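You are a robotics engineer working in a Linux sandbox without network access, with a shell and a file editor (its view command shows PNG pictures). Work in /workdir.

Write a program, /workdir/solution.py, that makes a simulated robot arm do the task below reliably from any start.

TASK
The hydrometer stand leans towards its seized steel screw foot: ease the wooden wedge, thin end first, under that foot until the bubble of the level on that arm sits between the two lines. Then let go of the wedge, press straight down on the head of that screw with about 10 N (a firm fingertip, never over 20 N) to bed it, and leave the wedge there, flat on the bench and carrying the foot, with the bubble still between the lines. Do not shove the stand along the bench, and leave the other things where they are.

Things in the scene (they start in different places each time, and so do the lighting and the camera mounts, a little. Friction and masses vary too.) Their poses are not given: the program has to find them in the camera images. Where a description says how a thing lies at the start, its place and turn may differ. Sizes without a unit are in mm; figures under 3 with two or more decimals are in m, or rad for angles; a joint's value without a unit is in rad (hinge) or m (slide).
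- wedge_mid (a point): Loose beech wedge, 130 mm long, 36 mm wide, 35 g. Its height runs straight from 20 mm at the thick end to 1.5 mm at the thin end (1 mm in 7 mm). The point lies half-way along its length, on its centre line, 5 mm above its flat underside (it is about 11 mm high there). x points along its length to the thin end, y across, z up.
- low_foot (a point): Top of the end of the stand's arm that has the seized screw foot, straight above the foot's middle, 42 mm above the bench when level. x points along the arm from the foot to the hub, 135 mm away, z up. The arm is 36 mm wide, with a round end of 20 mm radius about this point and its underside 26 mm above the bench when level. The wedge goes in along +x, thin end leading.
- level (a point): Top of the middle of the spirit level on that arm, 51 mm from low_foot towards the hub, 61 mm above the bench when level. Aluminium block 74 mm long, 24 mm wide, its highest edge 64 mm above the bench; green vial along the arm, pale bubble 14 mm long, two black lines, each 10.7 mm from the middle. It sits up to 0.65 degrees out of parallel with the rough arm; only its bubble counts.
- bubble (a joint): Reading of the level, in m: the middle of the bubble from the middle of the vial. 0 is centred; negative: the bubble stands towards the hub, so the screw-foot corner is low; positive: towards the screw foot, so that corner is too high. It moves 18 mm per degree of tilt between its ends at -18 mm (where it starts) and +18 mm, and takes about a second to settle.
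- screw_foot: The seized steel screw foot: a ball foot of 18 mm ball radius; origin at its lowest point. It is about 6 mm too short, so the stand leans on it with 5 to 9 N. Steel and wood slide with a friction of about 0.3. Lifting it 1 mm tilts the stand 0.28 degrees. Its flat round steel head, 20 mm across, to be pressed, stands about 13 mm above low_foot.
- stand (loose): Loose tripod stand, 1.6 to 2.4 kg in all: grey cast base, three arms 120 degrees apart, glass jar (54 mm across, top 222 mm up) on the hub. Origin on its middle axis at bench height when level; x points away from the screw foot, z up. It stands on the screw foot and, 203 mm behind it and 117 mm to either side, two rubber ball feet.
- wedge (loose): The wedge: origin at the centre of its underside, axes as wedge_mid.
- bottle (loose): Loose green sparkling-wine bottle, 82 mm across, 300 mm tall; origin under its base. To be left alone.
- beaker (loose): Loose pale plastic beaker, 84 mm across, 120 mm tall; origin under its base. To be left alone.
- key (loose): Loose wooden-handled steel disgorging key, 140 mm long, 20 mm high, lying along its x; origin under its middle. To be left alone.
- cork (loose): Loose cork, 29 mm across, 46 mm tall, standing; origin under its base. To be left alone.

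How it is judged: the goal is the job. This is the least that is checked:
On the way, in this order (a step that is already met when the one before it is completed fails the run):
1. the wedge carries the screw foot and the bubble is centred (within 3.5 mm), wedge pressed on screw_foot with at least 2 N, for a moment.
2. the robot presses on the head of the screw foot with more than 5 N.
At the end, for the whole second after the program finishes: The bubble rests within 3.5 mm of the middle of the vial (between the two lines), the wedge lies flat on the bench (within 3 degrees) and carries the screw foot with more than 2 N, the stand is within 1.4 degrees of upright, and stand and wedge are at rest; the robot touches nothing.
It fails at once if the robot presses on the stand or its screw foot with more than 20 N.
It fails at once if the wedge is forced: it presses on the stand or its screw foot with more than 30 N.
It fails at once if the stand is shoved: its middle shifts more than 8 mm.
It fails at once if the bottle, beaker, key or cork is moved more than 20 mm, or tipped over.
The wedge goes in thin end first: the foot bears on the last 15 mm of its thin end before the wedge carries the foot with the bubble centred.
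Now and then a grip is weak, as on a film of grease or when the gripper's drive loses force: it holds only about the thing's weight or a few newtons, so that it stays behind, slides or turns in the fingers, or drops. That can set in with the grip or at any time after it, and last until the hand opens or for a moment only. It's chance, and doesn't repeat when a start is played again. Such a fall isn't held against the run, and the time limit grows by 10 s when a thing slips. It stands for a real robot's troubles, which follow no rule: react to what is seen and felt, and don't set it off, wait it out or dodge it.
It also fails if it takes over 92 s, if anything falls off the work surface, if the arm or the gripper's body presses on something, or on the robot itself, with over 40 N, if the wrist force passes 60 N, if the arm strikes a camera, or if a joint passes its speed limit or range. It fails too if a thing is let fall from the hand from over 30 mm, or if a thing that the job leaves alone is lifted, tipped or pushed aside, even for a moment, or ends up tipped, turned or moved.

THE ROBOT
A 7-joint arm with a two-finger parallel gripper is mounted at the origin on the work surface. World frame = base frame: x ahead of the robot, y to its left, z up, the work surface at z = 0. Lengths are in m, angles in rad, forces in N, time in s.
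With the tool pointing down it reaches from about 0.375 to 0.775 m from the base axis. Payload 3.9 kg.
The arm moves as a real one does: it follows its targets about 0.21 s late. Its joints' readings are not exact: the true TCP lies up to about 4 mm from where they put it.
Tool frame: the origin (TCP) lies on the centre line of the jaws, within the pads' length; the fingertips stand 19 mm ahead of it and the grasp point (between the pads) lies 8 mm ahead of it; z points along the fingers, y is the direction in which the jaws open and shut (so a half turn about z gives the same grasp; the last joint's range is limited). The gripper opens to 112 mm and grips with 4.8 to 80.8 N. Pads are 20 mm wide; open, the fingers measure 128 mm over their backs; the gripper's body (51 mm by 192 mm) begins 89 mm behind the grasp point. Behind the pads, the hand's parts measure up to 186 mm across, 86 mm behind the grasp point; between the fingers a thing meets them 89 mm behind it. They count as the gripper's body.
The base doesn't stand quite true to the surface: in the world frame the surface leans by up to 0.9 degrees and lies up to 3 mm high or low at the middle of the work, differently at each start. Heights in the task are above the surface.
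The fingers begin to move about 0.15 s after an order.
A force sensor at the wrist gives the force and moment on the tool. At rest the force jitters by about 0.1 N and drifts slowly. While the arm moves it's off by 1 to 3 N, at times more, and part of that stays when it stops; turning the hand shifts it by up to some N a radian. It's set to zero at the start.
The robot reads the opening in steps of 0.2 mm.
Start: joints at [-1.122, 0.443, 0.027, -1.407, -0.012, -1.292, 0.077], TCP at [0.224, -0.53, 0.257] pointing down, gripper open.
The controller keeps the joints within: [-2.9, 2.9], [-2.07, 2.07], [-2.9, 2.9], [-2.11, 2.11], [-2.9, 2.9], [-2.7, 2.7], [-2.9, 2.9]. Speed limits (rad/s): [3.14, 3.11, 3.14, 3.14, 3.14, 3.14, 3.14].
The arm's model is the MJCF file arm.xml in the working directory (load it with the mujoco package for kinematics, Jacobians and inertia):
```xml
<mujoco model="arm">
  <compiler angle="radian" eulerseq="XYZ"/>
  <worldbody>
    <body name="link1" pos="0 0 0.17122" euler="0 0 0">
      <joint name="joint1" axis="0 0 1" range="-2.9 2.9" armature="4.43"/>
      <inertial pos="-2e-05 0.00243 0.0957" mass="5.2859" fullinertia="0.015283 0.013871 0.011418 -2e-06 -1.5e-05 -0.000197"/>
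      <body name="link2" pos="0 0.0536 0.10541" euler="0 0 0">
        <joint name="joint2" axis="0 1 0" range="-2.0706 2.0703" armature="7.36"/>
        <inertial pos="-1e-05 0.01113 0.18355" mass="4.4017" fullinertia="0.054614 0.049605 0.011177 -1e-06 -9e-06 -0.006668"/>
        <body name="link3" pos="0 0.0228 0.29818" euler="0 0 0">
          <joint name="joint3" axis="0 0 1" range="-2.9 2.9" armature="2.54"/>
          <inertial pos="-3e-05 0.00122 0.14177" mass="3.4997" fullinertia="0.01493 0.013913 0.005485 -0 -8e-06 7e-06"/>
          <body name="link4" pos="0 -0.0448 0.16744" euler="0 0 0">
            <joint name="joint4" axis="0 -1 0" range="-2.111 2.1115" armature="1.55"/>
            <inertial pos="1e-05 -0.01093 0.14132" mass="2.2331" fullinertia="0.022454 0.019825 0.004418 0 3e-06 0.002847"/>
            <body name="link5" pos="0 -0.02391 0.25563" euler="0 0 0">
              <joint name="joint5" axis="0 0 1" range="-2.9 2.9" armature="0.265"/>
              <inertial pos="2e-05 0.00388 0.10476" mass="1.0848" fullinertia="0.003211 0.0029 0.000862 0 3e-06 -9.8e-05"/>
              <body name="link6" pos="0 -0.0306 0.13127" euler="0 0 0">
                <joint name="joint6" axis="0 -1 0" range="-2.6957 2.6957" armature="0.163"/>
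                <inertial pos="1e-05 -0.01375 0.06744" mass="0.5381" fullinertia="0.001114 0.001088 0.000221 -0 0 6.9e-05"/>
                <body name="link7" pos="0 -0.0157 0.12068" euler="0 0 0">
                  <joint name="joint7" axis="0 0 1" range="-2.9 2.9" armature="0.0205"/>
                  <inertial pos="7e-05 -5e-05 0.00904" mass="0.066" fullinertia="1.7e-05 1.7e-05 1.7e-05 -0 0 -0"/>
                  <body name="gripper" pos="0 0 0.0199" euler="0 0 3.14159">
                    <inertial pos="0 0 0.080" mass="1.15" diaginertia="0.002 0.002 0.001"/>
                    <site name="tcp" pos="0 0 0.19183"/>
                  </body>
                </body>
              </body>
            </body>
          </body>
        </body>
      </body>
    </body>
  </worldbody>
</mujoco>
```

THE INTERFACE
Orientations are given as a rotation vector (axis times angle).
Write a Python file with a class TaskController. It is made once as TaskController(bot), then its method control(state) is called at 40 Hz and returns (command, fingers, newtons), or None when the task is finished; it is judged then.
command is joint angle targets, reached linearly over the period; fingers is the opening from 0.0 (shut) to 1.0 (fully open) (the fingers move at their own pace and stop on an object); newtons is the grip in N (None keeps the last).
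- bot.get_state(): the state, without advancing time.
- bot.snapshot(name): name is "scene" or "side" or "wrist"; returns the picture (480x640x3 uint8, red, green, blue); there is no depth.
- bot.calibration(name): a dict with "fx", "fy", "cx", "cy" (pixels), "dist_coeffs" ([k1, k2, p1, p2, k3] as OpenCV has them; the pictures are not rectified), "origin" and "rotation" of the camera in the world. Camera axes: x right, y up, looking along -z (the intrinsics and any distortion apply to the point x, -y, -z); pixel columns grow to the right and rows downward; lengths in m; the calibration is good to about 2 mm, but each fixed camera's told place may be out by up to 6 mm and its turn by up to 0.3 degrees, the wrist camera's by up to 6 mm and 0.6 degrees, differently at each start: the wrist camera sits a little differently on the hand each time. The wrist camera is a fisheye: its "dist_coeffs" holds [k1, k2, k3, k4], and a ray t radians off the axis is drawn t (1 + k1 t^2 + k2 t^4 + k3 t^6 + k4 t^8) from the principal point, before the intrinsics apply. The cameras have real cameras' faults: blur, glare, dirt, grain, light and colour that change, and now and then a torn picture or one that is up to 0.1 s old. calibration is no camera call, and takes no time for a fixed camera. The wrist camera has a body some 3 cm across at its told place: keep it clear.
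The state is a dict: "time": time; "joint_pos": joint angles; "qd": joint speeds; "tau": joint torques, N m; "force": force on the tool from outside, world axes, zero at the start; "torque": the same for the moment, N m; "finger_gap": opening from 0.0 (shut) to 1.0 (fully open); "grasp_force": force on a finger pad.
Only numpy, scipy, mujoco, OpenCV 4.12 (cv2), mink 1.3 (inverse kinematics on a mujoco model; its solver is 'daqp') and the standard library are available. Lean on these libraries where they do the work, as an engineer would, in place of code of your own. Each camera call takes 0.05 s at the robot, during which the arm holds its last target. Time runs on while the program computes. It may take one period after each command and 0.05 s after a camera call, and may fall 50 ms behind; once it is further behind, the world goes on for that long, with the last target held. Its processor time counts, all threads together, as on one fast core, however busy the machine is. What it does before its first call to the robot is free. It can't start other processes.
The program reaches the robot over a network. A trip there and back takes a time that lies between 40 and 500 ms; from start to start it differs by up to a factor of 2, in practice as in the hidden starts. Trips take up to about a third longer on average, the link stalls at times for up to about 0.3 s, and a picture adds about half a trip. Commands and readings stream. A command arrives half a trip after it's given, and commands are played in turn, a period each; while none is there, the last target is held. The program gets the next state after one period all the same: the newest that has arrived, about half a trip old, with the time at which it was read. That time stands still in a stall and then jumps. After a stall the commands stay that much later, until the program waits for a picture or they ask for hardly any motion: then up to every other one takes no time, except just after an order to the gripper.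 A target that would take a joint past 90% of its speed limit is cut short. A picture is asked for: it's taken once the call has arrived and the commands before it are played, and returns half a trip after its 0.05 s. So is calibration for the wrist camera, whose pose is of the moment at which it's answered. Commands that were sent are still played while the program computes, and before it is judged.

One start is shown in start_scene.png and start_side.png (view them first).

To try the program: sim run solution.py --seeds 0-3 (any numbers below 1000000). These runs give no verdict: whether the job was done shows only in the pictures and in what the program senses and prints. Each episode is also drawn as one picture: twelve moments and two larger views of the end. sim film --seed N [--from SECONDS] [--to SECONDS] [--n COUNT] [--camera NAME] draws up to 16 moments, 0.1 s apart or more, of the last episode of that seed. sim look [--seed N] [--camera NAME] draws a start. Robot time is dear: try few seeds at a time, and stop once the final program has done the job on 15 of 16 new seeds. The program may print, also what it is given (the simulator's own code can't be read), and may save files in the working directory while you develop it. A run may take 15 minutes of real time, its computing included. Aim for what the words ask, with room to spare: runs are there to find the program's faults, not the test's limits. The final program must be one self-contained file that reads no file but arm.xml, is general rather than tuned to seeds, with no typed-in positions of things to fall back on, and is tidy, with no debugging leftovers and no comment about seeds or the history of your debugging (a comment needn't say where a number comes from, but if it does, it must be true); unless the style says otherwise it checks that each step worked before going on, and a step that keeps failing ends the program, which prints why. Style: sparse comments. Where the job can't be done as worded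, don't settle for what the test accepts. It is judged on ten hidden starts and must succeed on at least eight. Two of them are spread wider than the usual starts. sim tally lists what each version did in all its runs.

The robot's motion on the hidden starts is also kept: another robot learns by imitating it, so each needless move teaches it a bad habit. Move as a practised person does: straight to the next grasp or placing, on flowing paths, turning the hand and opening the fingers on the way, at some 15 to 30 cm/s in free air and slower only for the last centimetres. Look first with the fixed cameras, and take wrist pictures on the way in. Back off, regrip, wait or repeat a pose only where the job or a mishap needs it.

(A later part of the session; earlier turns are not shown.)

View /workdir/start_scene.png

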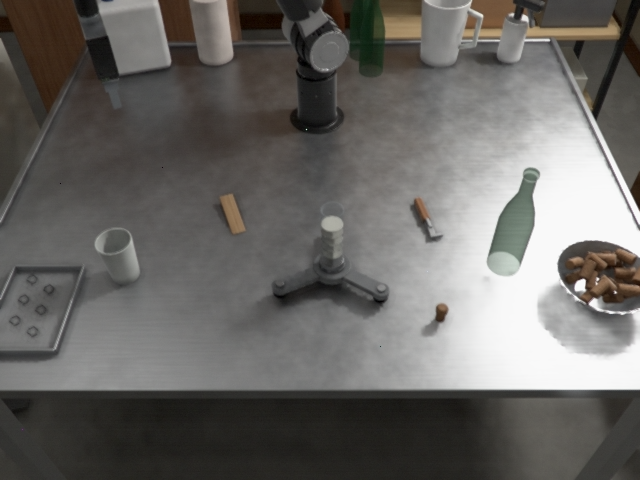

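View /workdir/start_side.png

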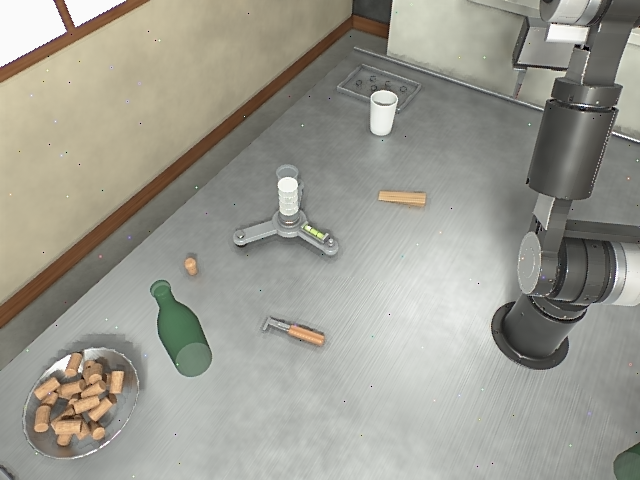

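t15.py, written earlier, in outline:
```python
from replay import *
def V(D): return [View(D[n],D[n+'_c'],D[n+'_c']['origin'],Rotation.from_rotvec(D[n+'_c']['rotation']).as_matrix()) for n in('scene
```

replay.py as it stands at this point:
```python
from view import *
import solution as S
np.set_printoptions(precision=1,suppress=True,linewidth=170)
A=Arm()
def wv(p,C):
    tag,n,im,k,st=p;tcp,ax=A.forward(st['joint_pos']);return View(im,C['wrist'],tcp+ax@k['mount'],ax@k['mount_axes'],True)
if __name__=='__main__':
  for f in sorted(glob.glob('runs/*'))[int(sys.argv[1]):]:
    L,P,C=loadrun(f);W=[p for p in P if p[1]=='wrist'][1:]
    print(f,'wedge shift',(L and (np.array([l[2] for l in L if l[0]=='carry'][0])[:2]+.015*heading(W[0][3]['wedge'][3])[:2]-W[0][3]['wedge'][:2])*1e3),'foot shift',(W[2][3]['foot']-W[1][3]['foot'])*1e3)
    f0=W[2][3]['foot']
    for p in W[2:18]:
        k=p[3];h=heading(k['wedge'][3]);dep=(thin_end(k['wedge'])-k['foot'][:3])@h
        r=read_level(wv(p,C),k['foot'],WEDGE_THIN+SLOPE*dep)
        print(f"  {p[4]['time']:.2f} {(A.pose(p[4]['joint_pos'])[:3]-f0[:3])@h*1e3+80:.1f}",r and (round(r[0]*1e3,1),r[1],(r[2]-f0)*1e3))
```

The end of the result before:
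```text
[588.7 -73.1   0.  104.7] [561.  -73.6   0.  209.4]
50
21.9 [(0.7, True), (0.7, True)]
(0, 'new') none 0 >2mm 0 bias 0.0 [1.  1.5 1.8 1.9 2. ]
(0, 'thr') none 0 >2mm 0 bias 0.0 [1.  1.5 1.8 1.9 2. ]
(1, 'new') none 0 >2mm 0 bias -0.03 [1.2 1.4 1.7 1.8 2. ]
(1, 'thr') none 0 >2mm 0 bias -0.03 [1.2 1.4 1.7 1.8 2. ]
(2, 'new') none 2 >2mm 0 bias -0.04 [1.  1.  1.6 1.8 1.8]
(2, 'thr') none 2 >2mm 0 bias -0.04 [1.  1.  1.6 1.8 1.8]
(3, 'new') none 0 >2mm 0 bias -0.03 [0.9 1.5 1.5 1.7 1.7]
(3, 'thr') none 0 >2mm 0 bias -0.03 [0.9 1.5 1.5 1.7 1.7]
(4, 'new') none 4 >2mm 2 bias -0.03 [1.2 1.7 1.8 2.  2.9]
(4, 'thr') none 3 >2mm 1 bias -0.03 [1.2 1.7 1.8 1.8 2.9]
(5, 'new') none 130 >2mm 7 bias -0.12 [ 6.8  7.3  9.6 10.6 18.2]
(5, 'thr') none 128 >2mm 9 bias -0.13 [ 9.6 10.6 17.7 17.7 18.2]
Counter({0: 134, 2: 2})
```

```bash
cd /workdir && cp solution.py v_g.py && sim run solution.py --seeds 405 | grep -v drawn; sim run solution.py --seeds 500-515 | grep -v drawn | sed 's/(forces smoothed.*limit)//'
```

```text
seed 405: ran (25.28 s, 0.53 s of it while the program computed)
  peaks (forces smoothed over 0.04 s; joint_speed as a share of its limit): {'wrist_N': 12.93, 'joint_speed': 0.22}
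  printed:
    Done: the screw is bedded and the bubble rests at -0.1 mm
1 run
seed 500: ran (5.36 s, 1.01 s of it while the program computed)
  peaks : {'wrist_N': 0.95, 'joint_speed': 0.34}
  printed:
    Stopped: there is no room for the hand at the wedge
seed 501: ran (11.62 s, 1.53 s of it while the program computed)
  peaks : {'wrist_N': 1.03, 'joint_speed': 0.39}
  printed:
    Stopped: the wedge is nowhere to be seen
seed 502: ran (26.48 s, 0.51 s of it while the program computed)
  peaks : {'wrist_N': 13.8, 'joint_speed': 0.26}
  printed:
    Done: the screw is bedded and the bubble rests at +0.1 mm
seed 503: ran (27.87 s, 0.63 s of it while the program computed)
  peaks : {'wrist_N': 13.1, 'joint_speed': 0.3}
  printed:
    Done: the screw is bedded and the bubble rests at -0.2 mm
seed 504: ran (21.59 s, 0.52 s of it while the program computed)
  peaks : {'wrist_N': 13.28, 'joint_speed': 0.25}
  printed:
    Done: the screw is bedded and the bubble rests at +0.0 mm
seed 505: ran (23.15 s, 0.45 s of it while the program computed)
  peaks : {'wrist_N': 18.67, 'joint_speed': 0.24}
  printed:
    Done: the screw is bedded and the bubble rests at -0.1 mm
seed 506: ran (24.02 s, 0.57 s of it while the program computed)
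  peaks : {'wrist_N': 12.15, 'joint_speed': 0.23}
  printed:
    Done: the screw is bedded and the bubble rests at -0.5 mm
seed 507: ran (25.34 s, 0.42 s of it while the program computed)
  peaks : {'wrist_N': 12.67, 'joint_speed': 0.22}
  printed:
    Done: the screw is bedded and the bubble rests at -0.1 mm
seed 508: ran (23.17 s, 0.52 s of it while the program computed)
  peaks : {'wrist_N': 14.12, 'joint_speed': 0.28}
  printed:
    Done: the screw is bedded and the bubble rests at -0.1 mm
seed 509: ran (8.57 s, 0.9 s of it while the program computed)
  peaks : {'wrist_N': 1.13, 'joint_speed': 0.23}
  printed:
    Stopped: there is no room for the hand at the wedge
seed 510: ran (13.26 s, 1.77 s of it while the program computed)
  peaks : {'wrist_N': 1.07, 'joint_speed': 0.61}
  printed:
    Stopped: the wrist camera cannot make out the wedge
seed 511: ran (25.64 s, 0.73 s of it while the program computed)
  peaks : {'wrist_N': 13.6, 'joint_speed': 0.25}
  printed:
    Done: the screw is bedded and the bubble rests at -0.2 mm
seed 512: ran (25.89 s, 0.62 s of it while the program computed)
  peaks : {'wrist_N': 11.21, 'joint_speed': 0.31}
  printed:
    Done: the screw is bedded and the bubble rests at -0.4 mm
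seed 513: ran (43.48 s, 0.82 s of it while the program computed)
  peaks : {'wrist_N': 8.36, 'joint_speed': 0.25}
  printed:
    At 10.1 s the wedge moved in the fingers
    At 17.4 s the wedge moved in the fingers
    At 24.8 s the wedge moved in the fingers
    At 32.1 s the wedge moved in the fingers
    At 39.5 s the wedge moved in the fingers
    Stopped: the stand is not level after 5 grips
seed 514: ran (23.33 s, 0.51 s of it while the program computed)
  peaks : {'wrist_N': 11.69, 'joint_speed': 0.22}
  printed:
    Done: the screw is bedded and the bubble rests at +0.9 mm
seed 515: ran (23.31 s, 0.48 s of it while the program computed)
  peaks : {'wrist_N': 12.14, 'joint_speed': 0.22}
  printed:
    Done: the screw is bedded and the bubble rests at +0.9 mm
16 run
```

```bash
cd /workdir && ls pics/film_*_50[019].png pics/film_*_51[03].png; python - <<'E'
import cv2,glob,numpy as np
ims=[cv2.imread(glob.glob(f'/workdir/pics/film_*_{s}.png')[-1]) for s in (500,501,509,510,513)]
rows=[np.hstack([cv2.resize(i[:225,:300],(600,450)),i[675:1125]]) for i in ims]
cv2.imwrite('/workdir/pics/o.png',np.vstack(rows[:3]));cv2.imwrite('/workdir/pics/c.png',np.vstack(rows[3:]))
E
```

View /workdir/pics/o.png

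View /workdir/pics/c.png

```text
pics/film_117_500.png
pics/film_117_501.png
pics/film_117_509.png
pics/film_117_510.png
pics/film_117_513.png
```

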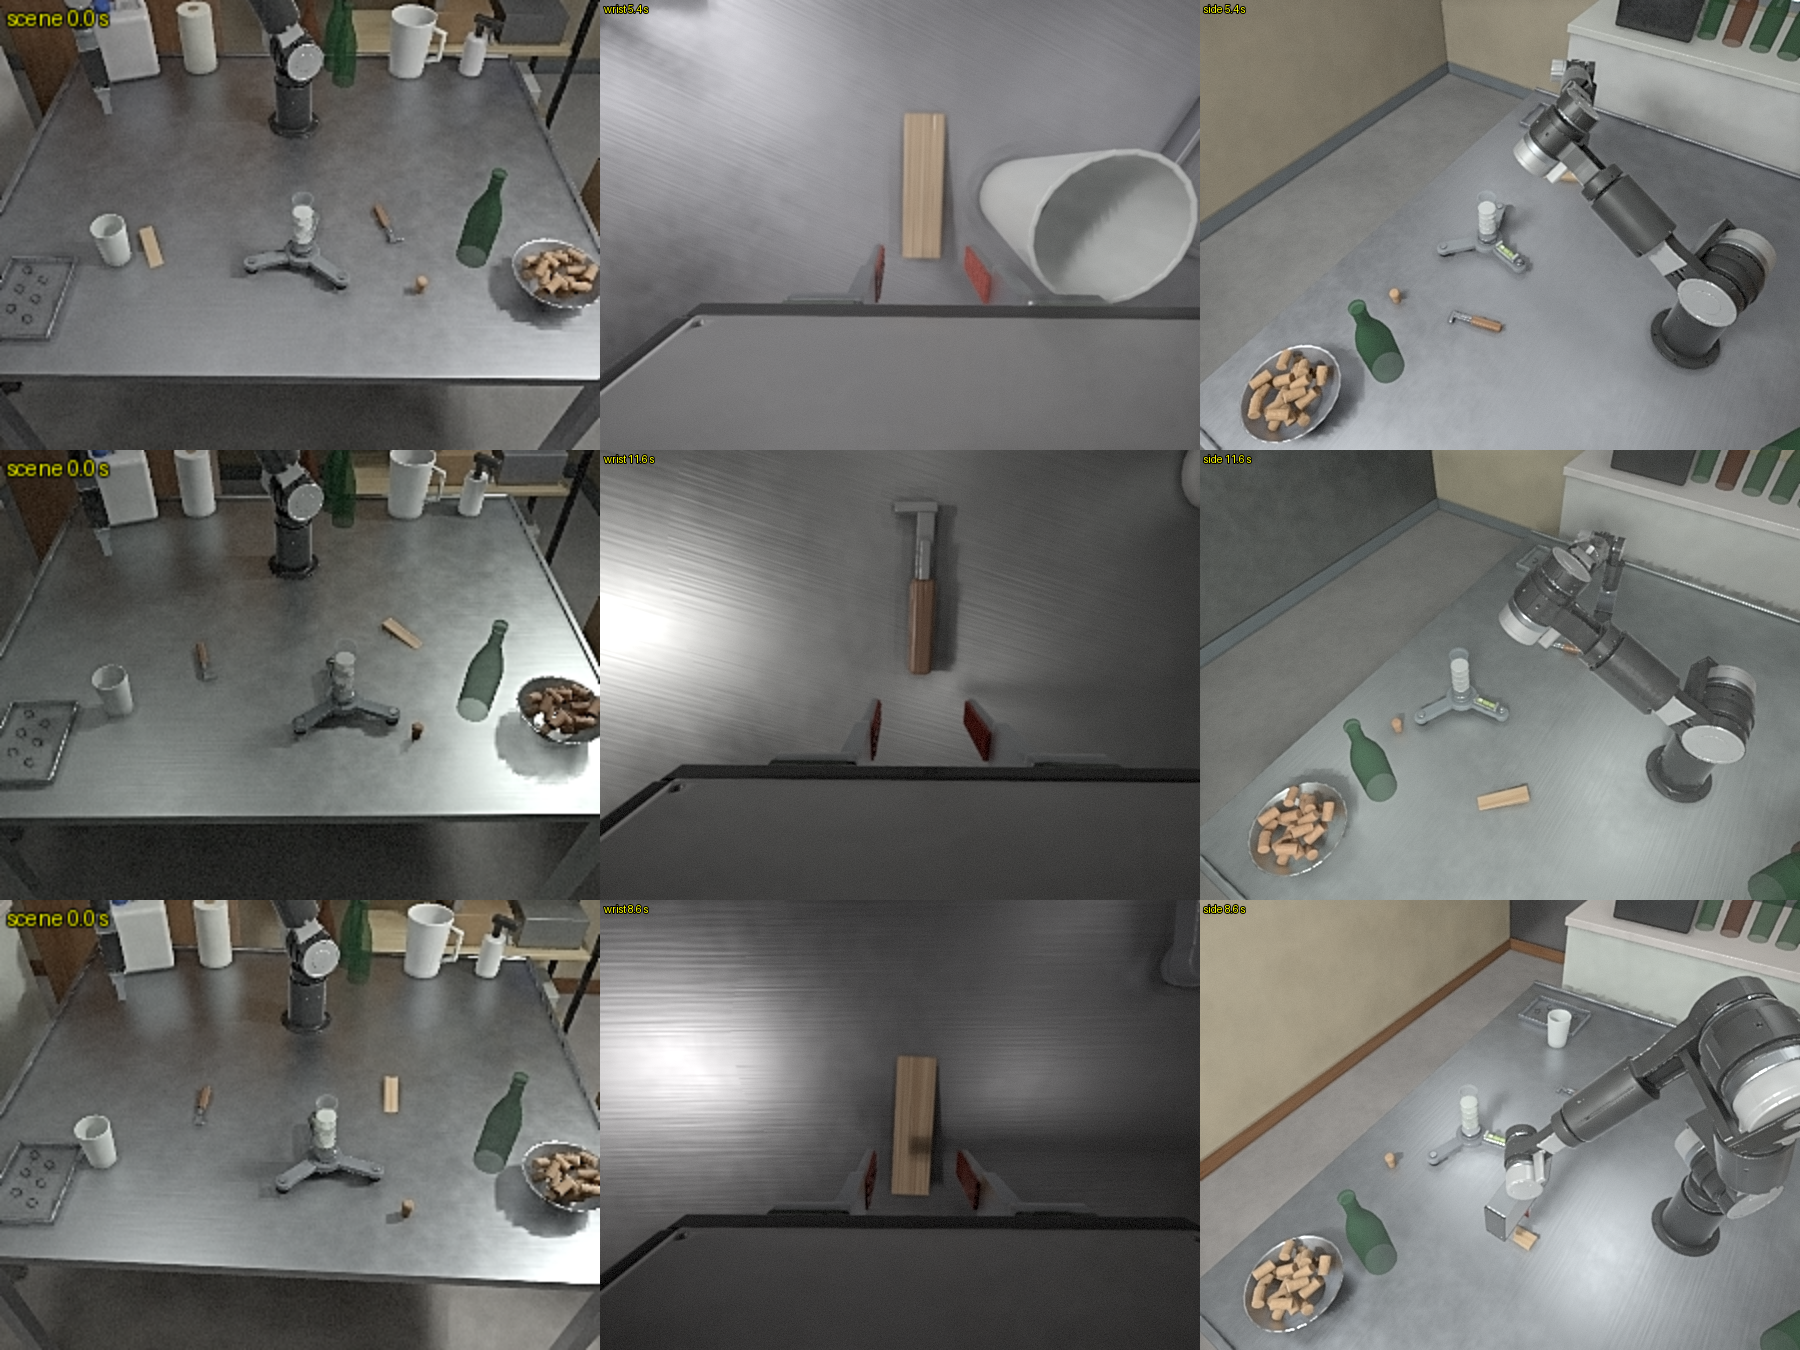

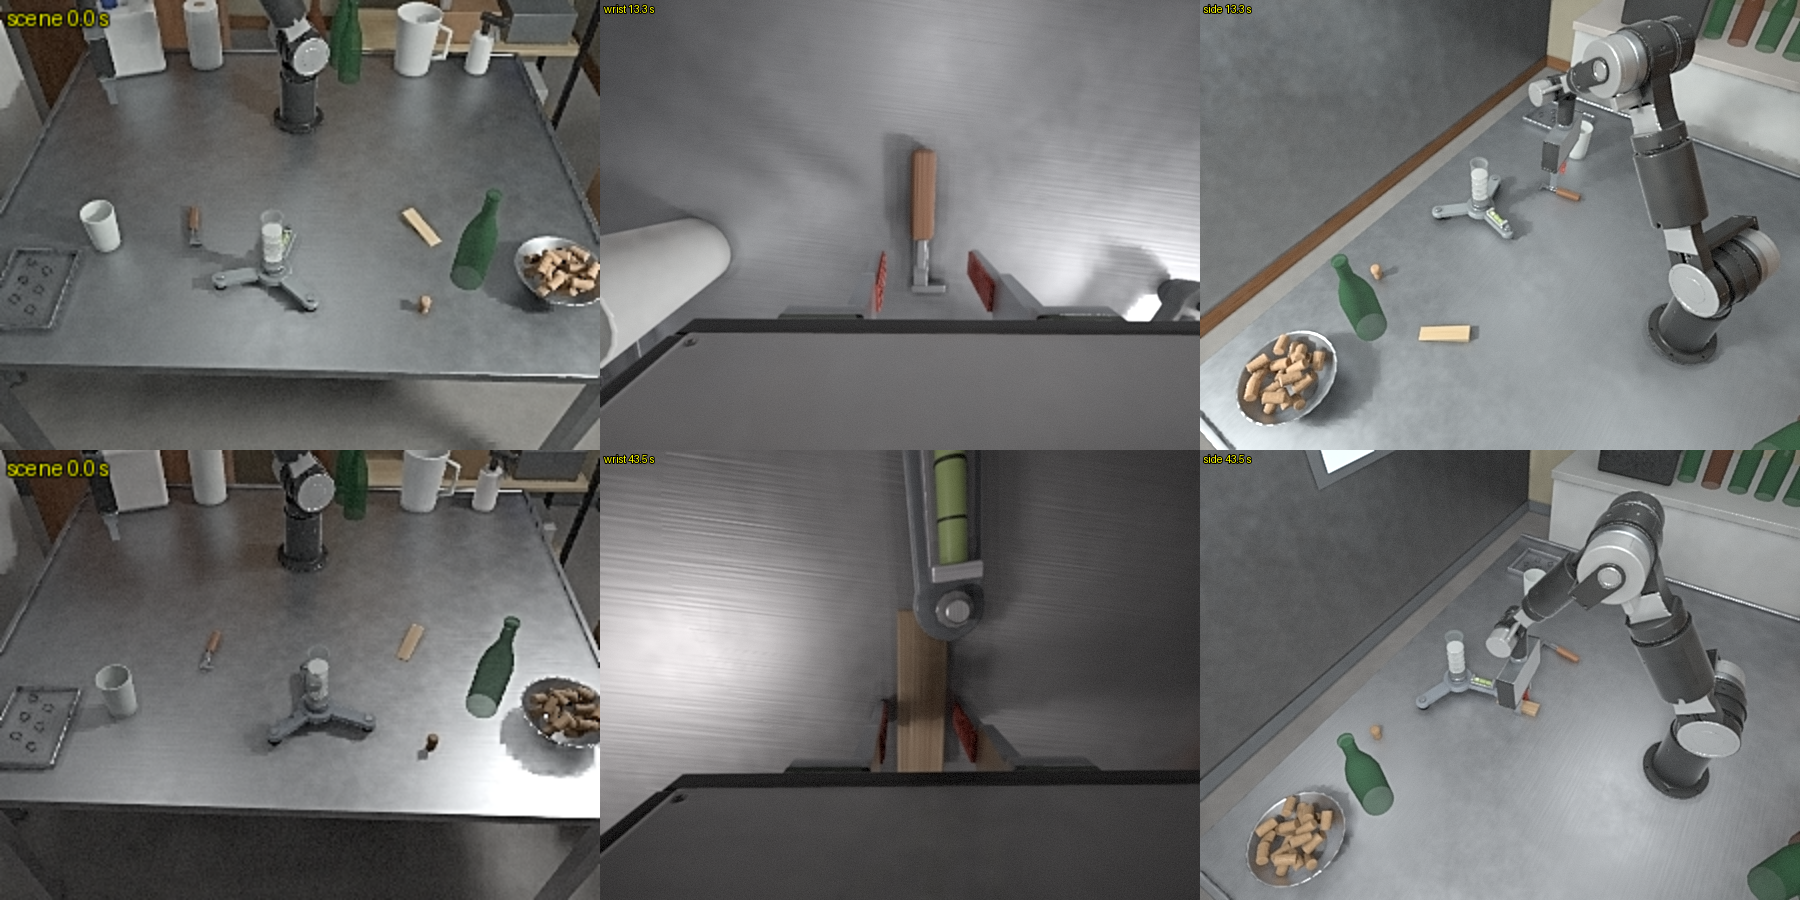

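```bash
cd /workdir && cat > probe2.py <<'E'
import pickle,time
class TaskController:
    def __init__(s,bot): s.bot=bot
    def control(s,st):
        d={'st':st}
        for n in ['scene','side']: d[n]=s.bot.snapshot(n);d[n+'_c']=s.bot.calibration(n)
        d['wrist']=s.bot.snapshot('wrist');d['wrist_c']=s.bot.calibration('wrist')
        f=f'/workdir/data/p{time.time_ns()}.pk';pickle.dump(d,open(f,'wb'));print(f)
E
for s in 500 501 509 510 513; do sim run probe2.py --seeds $s | grep -E "ran|data"; done
cat > t25.py <<'E'
from t15 import *
rows=[]
for D in DS[-5:]:
    c=TaskController(None);c.take_in(D['st']);c.pose=c.actual.copy();vs=V(D);c.foot=find_stand(vs);c.wedge=c.wedge_from_afar(vs,c.foot[3])
    grid=bench_grid(.004,.008);ws=[woodiness(v,grid) for v in vs];yaws=np.radians(np.arange(0,180,7.5));sc=[match_wedge(*w,.004,yaws) for w in ws]
    k,cells,score=joint_peak(sc,2);print(c.wedge*1e3,score,[s[k][c_] for s,c_ in zip(sc,cells)],[s.max() for s in sc])
    by=find_bystanders(vs,c.wedge);ims=[]
    for n,v in zip(('scene','side'),vs):
        im=D[n].copy()
        for p in v.project(by[::3]).astype(int).tolist(): cv2.circle(im,p,0,(255,0,255))
        cv2.polylines(im,[cv2.convexHull(v.project(wedge_corners(c.wedge)).astype('i4'))],True,(255,0,0));ims.append(im[80:400])
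    W=cv2.resize((np.dstack([ws[0][0],ws[1][0],ws[1][0]])*255).astype('u1'),(514,320))
    rows.append(np.hstack(ims+[W]))
cv2.imwrite('pics/o.png',np.vstack(rows)[...,::-1])
E
python t25.py
```

View /workdir/pics/o.png

```text
seed 500: ran (1.74 s)
    /workdir/data/p1799223596489005373.pk
seed 501: ran (1.79 s)
    /workdir/data/p1799223598577427636.pk
seed 509: ran (1.77 s)
    /workdir/data/p1799223600848452231.pk
seed 510: ran (1.8 s)
    /workdir/data/p1799223603093387566.pk
seed 513: ran (1.83 s)
    /workdir/data/p1799223605344293576.pk
[ 563.1 -381.8    0.   394.     0.4] 1.1308051 [np.float32(1.1667342), np.float32(1.094876)] [np.float32(1.1667342), np.float32(1.1078781)]
[ 387.  -277.5   -0.   230.7   -0. ] 0.5808682 [np.float32(0.5082016), np.float32(0.65353477)] [np.float32(1.1630898), np.float32(0.6838083)]
[372.4 261.5   0.  -30.3   0.1] 1.1529598 [np.float32(1.1172036), np.float32(1.188716)] [np.float32(1.1363585), np.float32(1.188716)]
[ 464.6 -287.6   -0.   178.9   -0. ] 0.6607105 [np.float32(0.63220865), np.float32(0.6892124)] [np.float32(1.1637638), np.float32(0.6954307)]
[ 414.6  320.5    0.  -433.1   -0.3] 1.1879578 [np.float32(1.1819412), np.float32(1.1939744)] [np.float32(1.1819412), np.float32(1.1939744)]
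```

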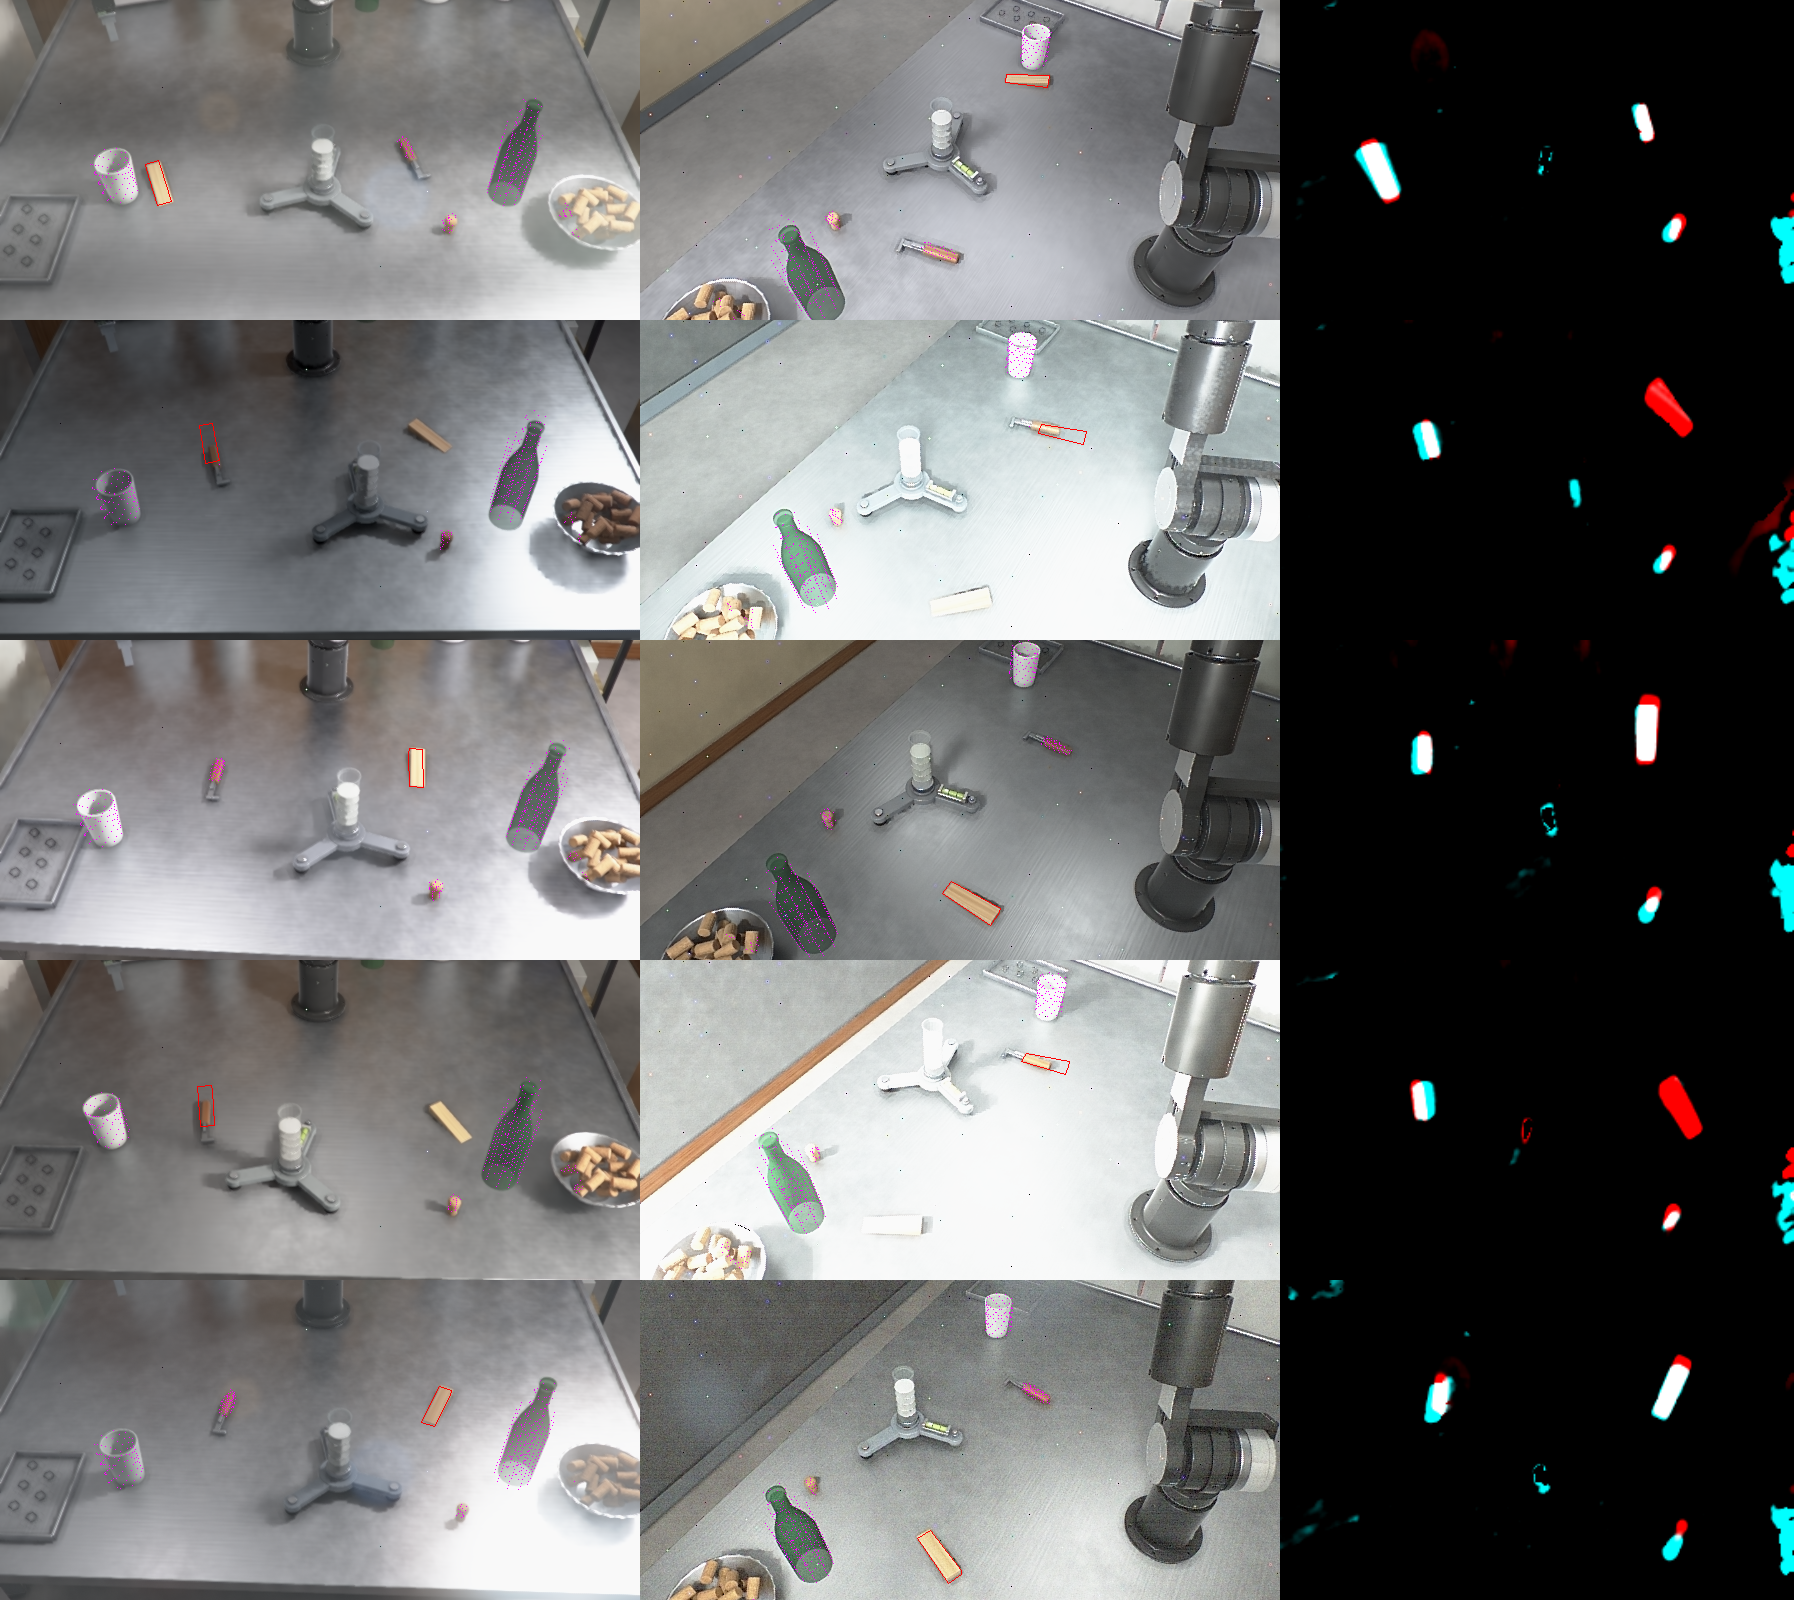

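```bash
cd /workdir && sim run probe2.py --seeds 600-647 | grep -c data; (cat solution.py dbg_tail.py; echo "ATTEMPTS=1") > dbg.py; sim run dbg.py --seeds 509; sim run dbg.py --seeds 513; cat > t26.py <<'E'
from replay import *
rows=[]
for f in sorted(glob.glob('runs/*'))[-2:]:
    L,P,C=loadrun(f);print([(p[0],p[1],round(p[4]['time'],1),None if p[3]['wedge'] is None else (p[3]['wedge']*1e3).round().tolist()) for p in P])
    W=[p[2] for p in P if p[1]=='wrist'][:4];W+=[W[0]*0]*(4-len(W));rows.append(np.hstack([w[:,100:540] for w in W]))
cv2.imwrite('pics/o.png',np.vstack(rows)[...,::-1])
E
python t26.py
```

View /workdir/pics/o.png

```text
48
seed 509: ran (8.79 s, 1.13 s of it while the program computed)
  peaks (forces smoothed over 0.04 s; joint_speed as a share of its limit): {'wrist_N': 1.13, 'joint_speed': 0.23}
  printed:
    /workdir/runs/r1799223667058766868.pk
    Stopped: there is no room for the hand at the wedge
    hover_over@0.0 @7.2
    reads 
seed 509 drawn, picture: /workdir/pics/film_171_509.png
1 run
seed 513: ran (14.17 s, 0.57 s of it while the program computed)
  peaks (forces smoothed over 0.04 s; joint_speed as a share of its limit): {'wrist_N': 8.31, 'joint_speed': 0.25}
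  printed:
    /workdir/runs/r1799223677235862097.pk
    At 10.2 s the wedge moved in the fingers
    Stopped: the stand is not level after 1 grips
    hover_over@0.0 take_wedge@5.2 carry@7.2 let_go@9.7 open_fingers@12.5 @12.8
    reads 
seed 513 drawn, picture: /workdir/pics/film_172_513.png
1 run
[('', 'wrist', 0.1, None), ('', 'scene', 0.3, None), ('', 'side', 0.4, None), ('hover_over', 'wrist', 3.3, [396.0, -277.0, -0.0, -95.0, 0.0]), ('hover_over', 'wrist', 3.5, [396.0, -277.0, -0.0, -95.0, 0.0]), ('hover_over', 'wrist', 3.7, [396.0, -277.0, -0.0, -95.0, 0.0]), ('hover_over', 'scene', 3.9, [396.0, -277.0, -0.0, -95.0, 0.0]), ('hover_over', 'side', 4.0, [396.0, -277.0, -0.0, -95.0, 0.0]), ('hover_over', 'wrist', 7.4, [372.0, 262.0, 0.0, -30.0, 0.0])]
[('', 'wrist', 0.2, None), ('', 'scene', 0.3, None), ('', 'side', 0.5, None), ('hover_over', 'wrist', 5.3, [415.0, 320.0, 0.0, -428.0, -0.0]), ('carry', 'wrist', 9.9, [477.0, 27.0, 8.0, 103.0, 62.0]), ('carry', 'wrist', 10.0, [477.0, 27.0, 8.0, 105.0, 62.0]), ('carry', 'wrist', 10.2, [477.0, 27.0, 8.0, 105.0, 62.0])]
```

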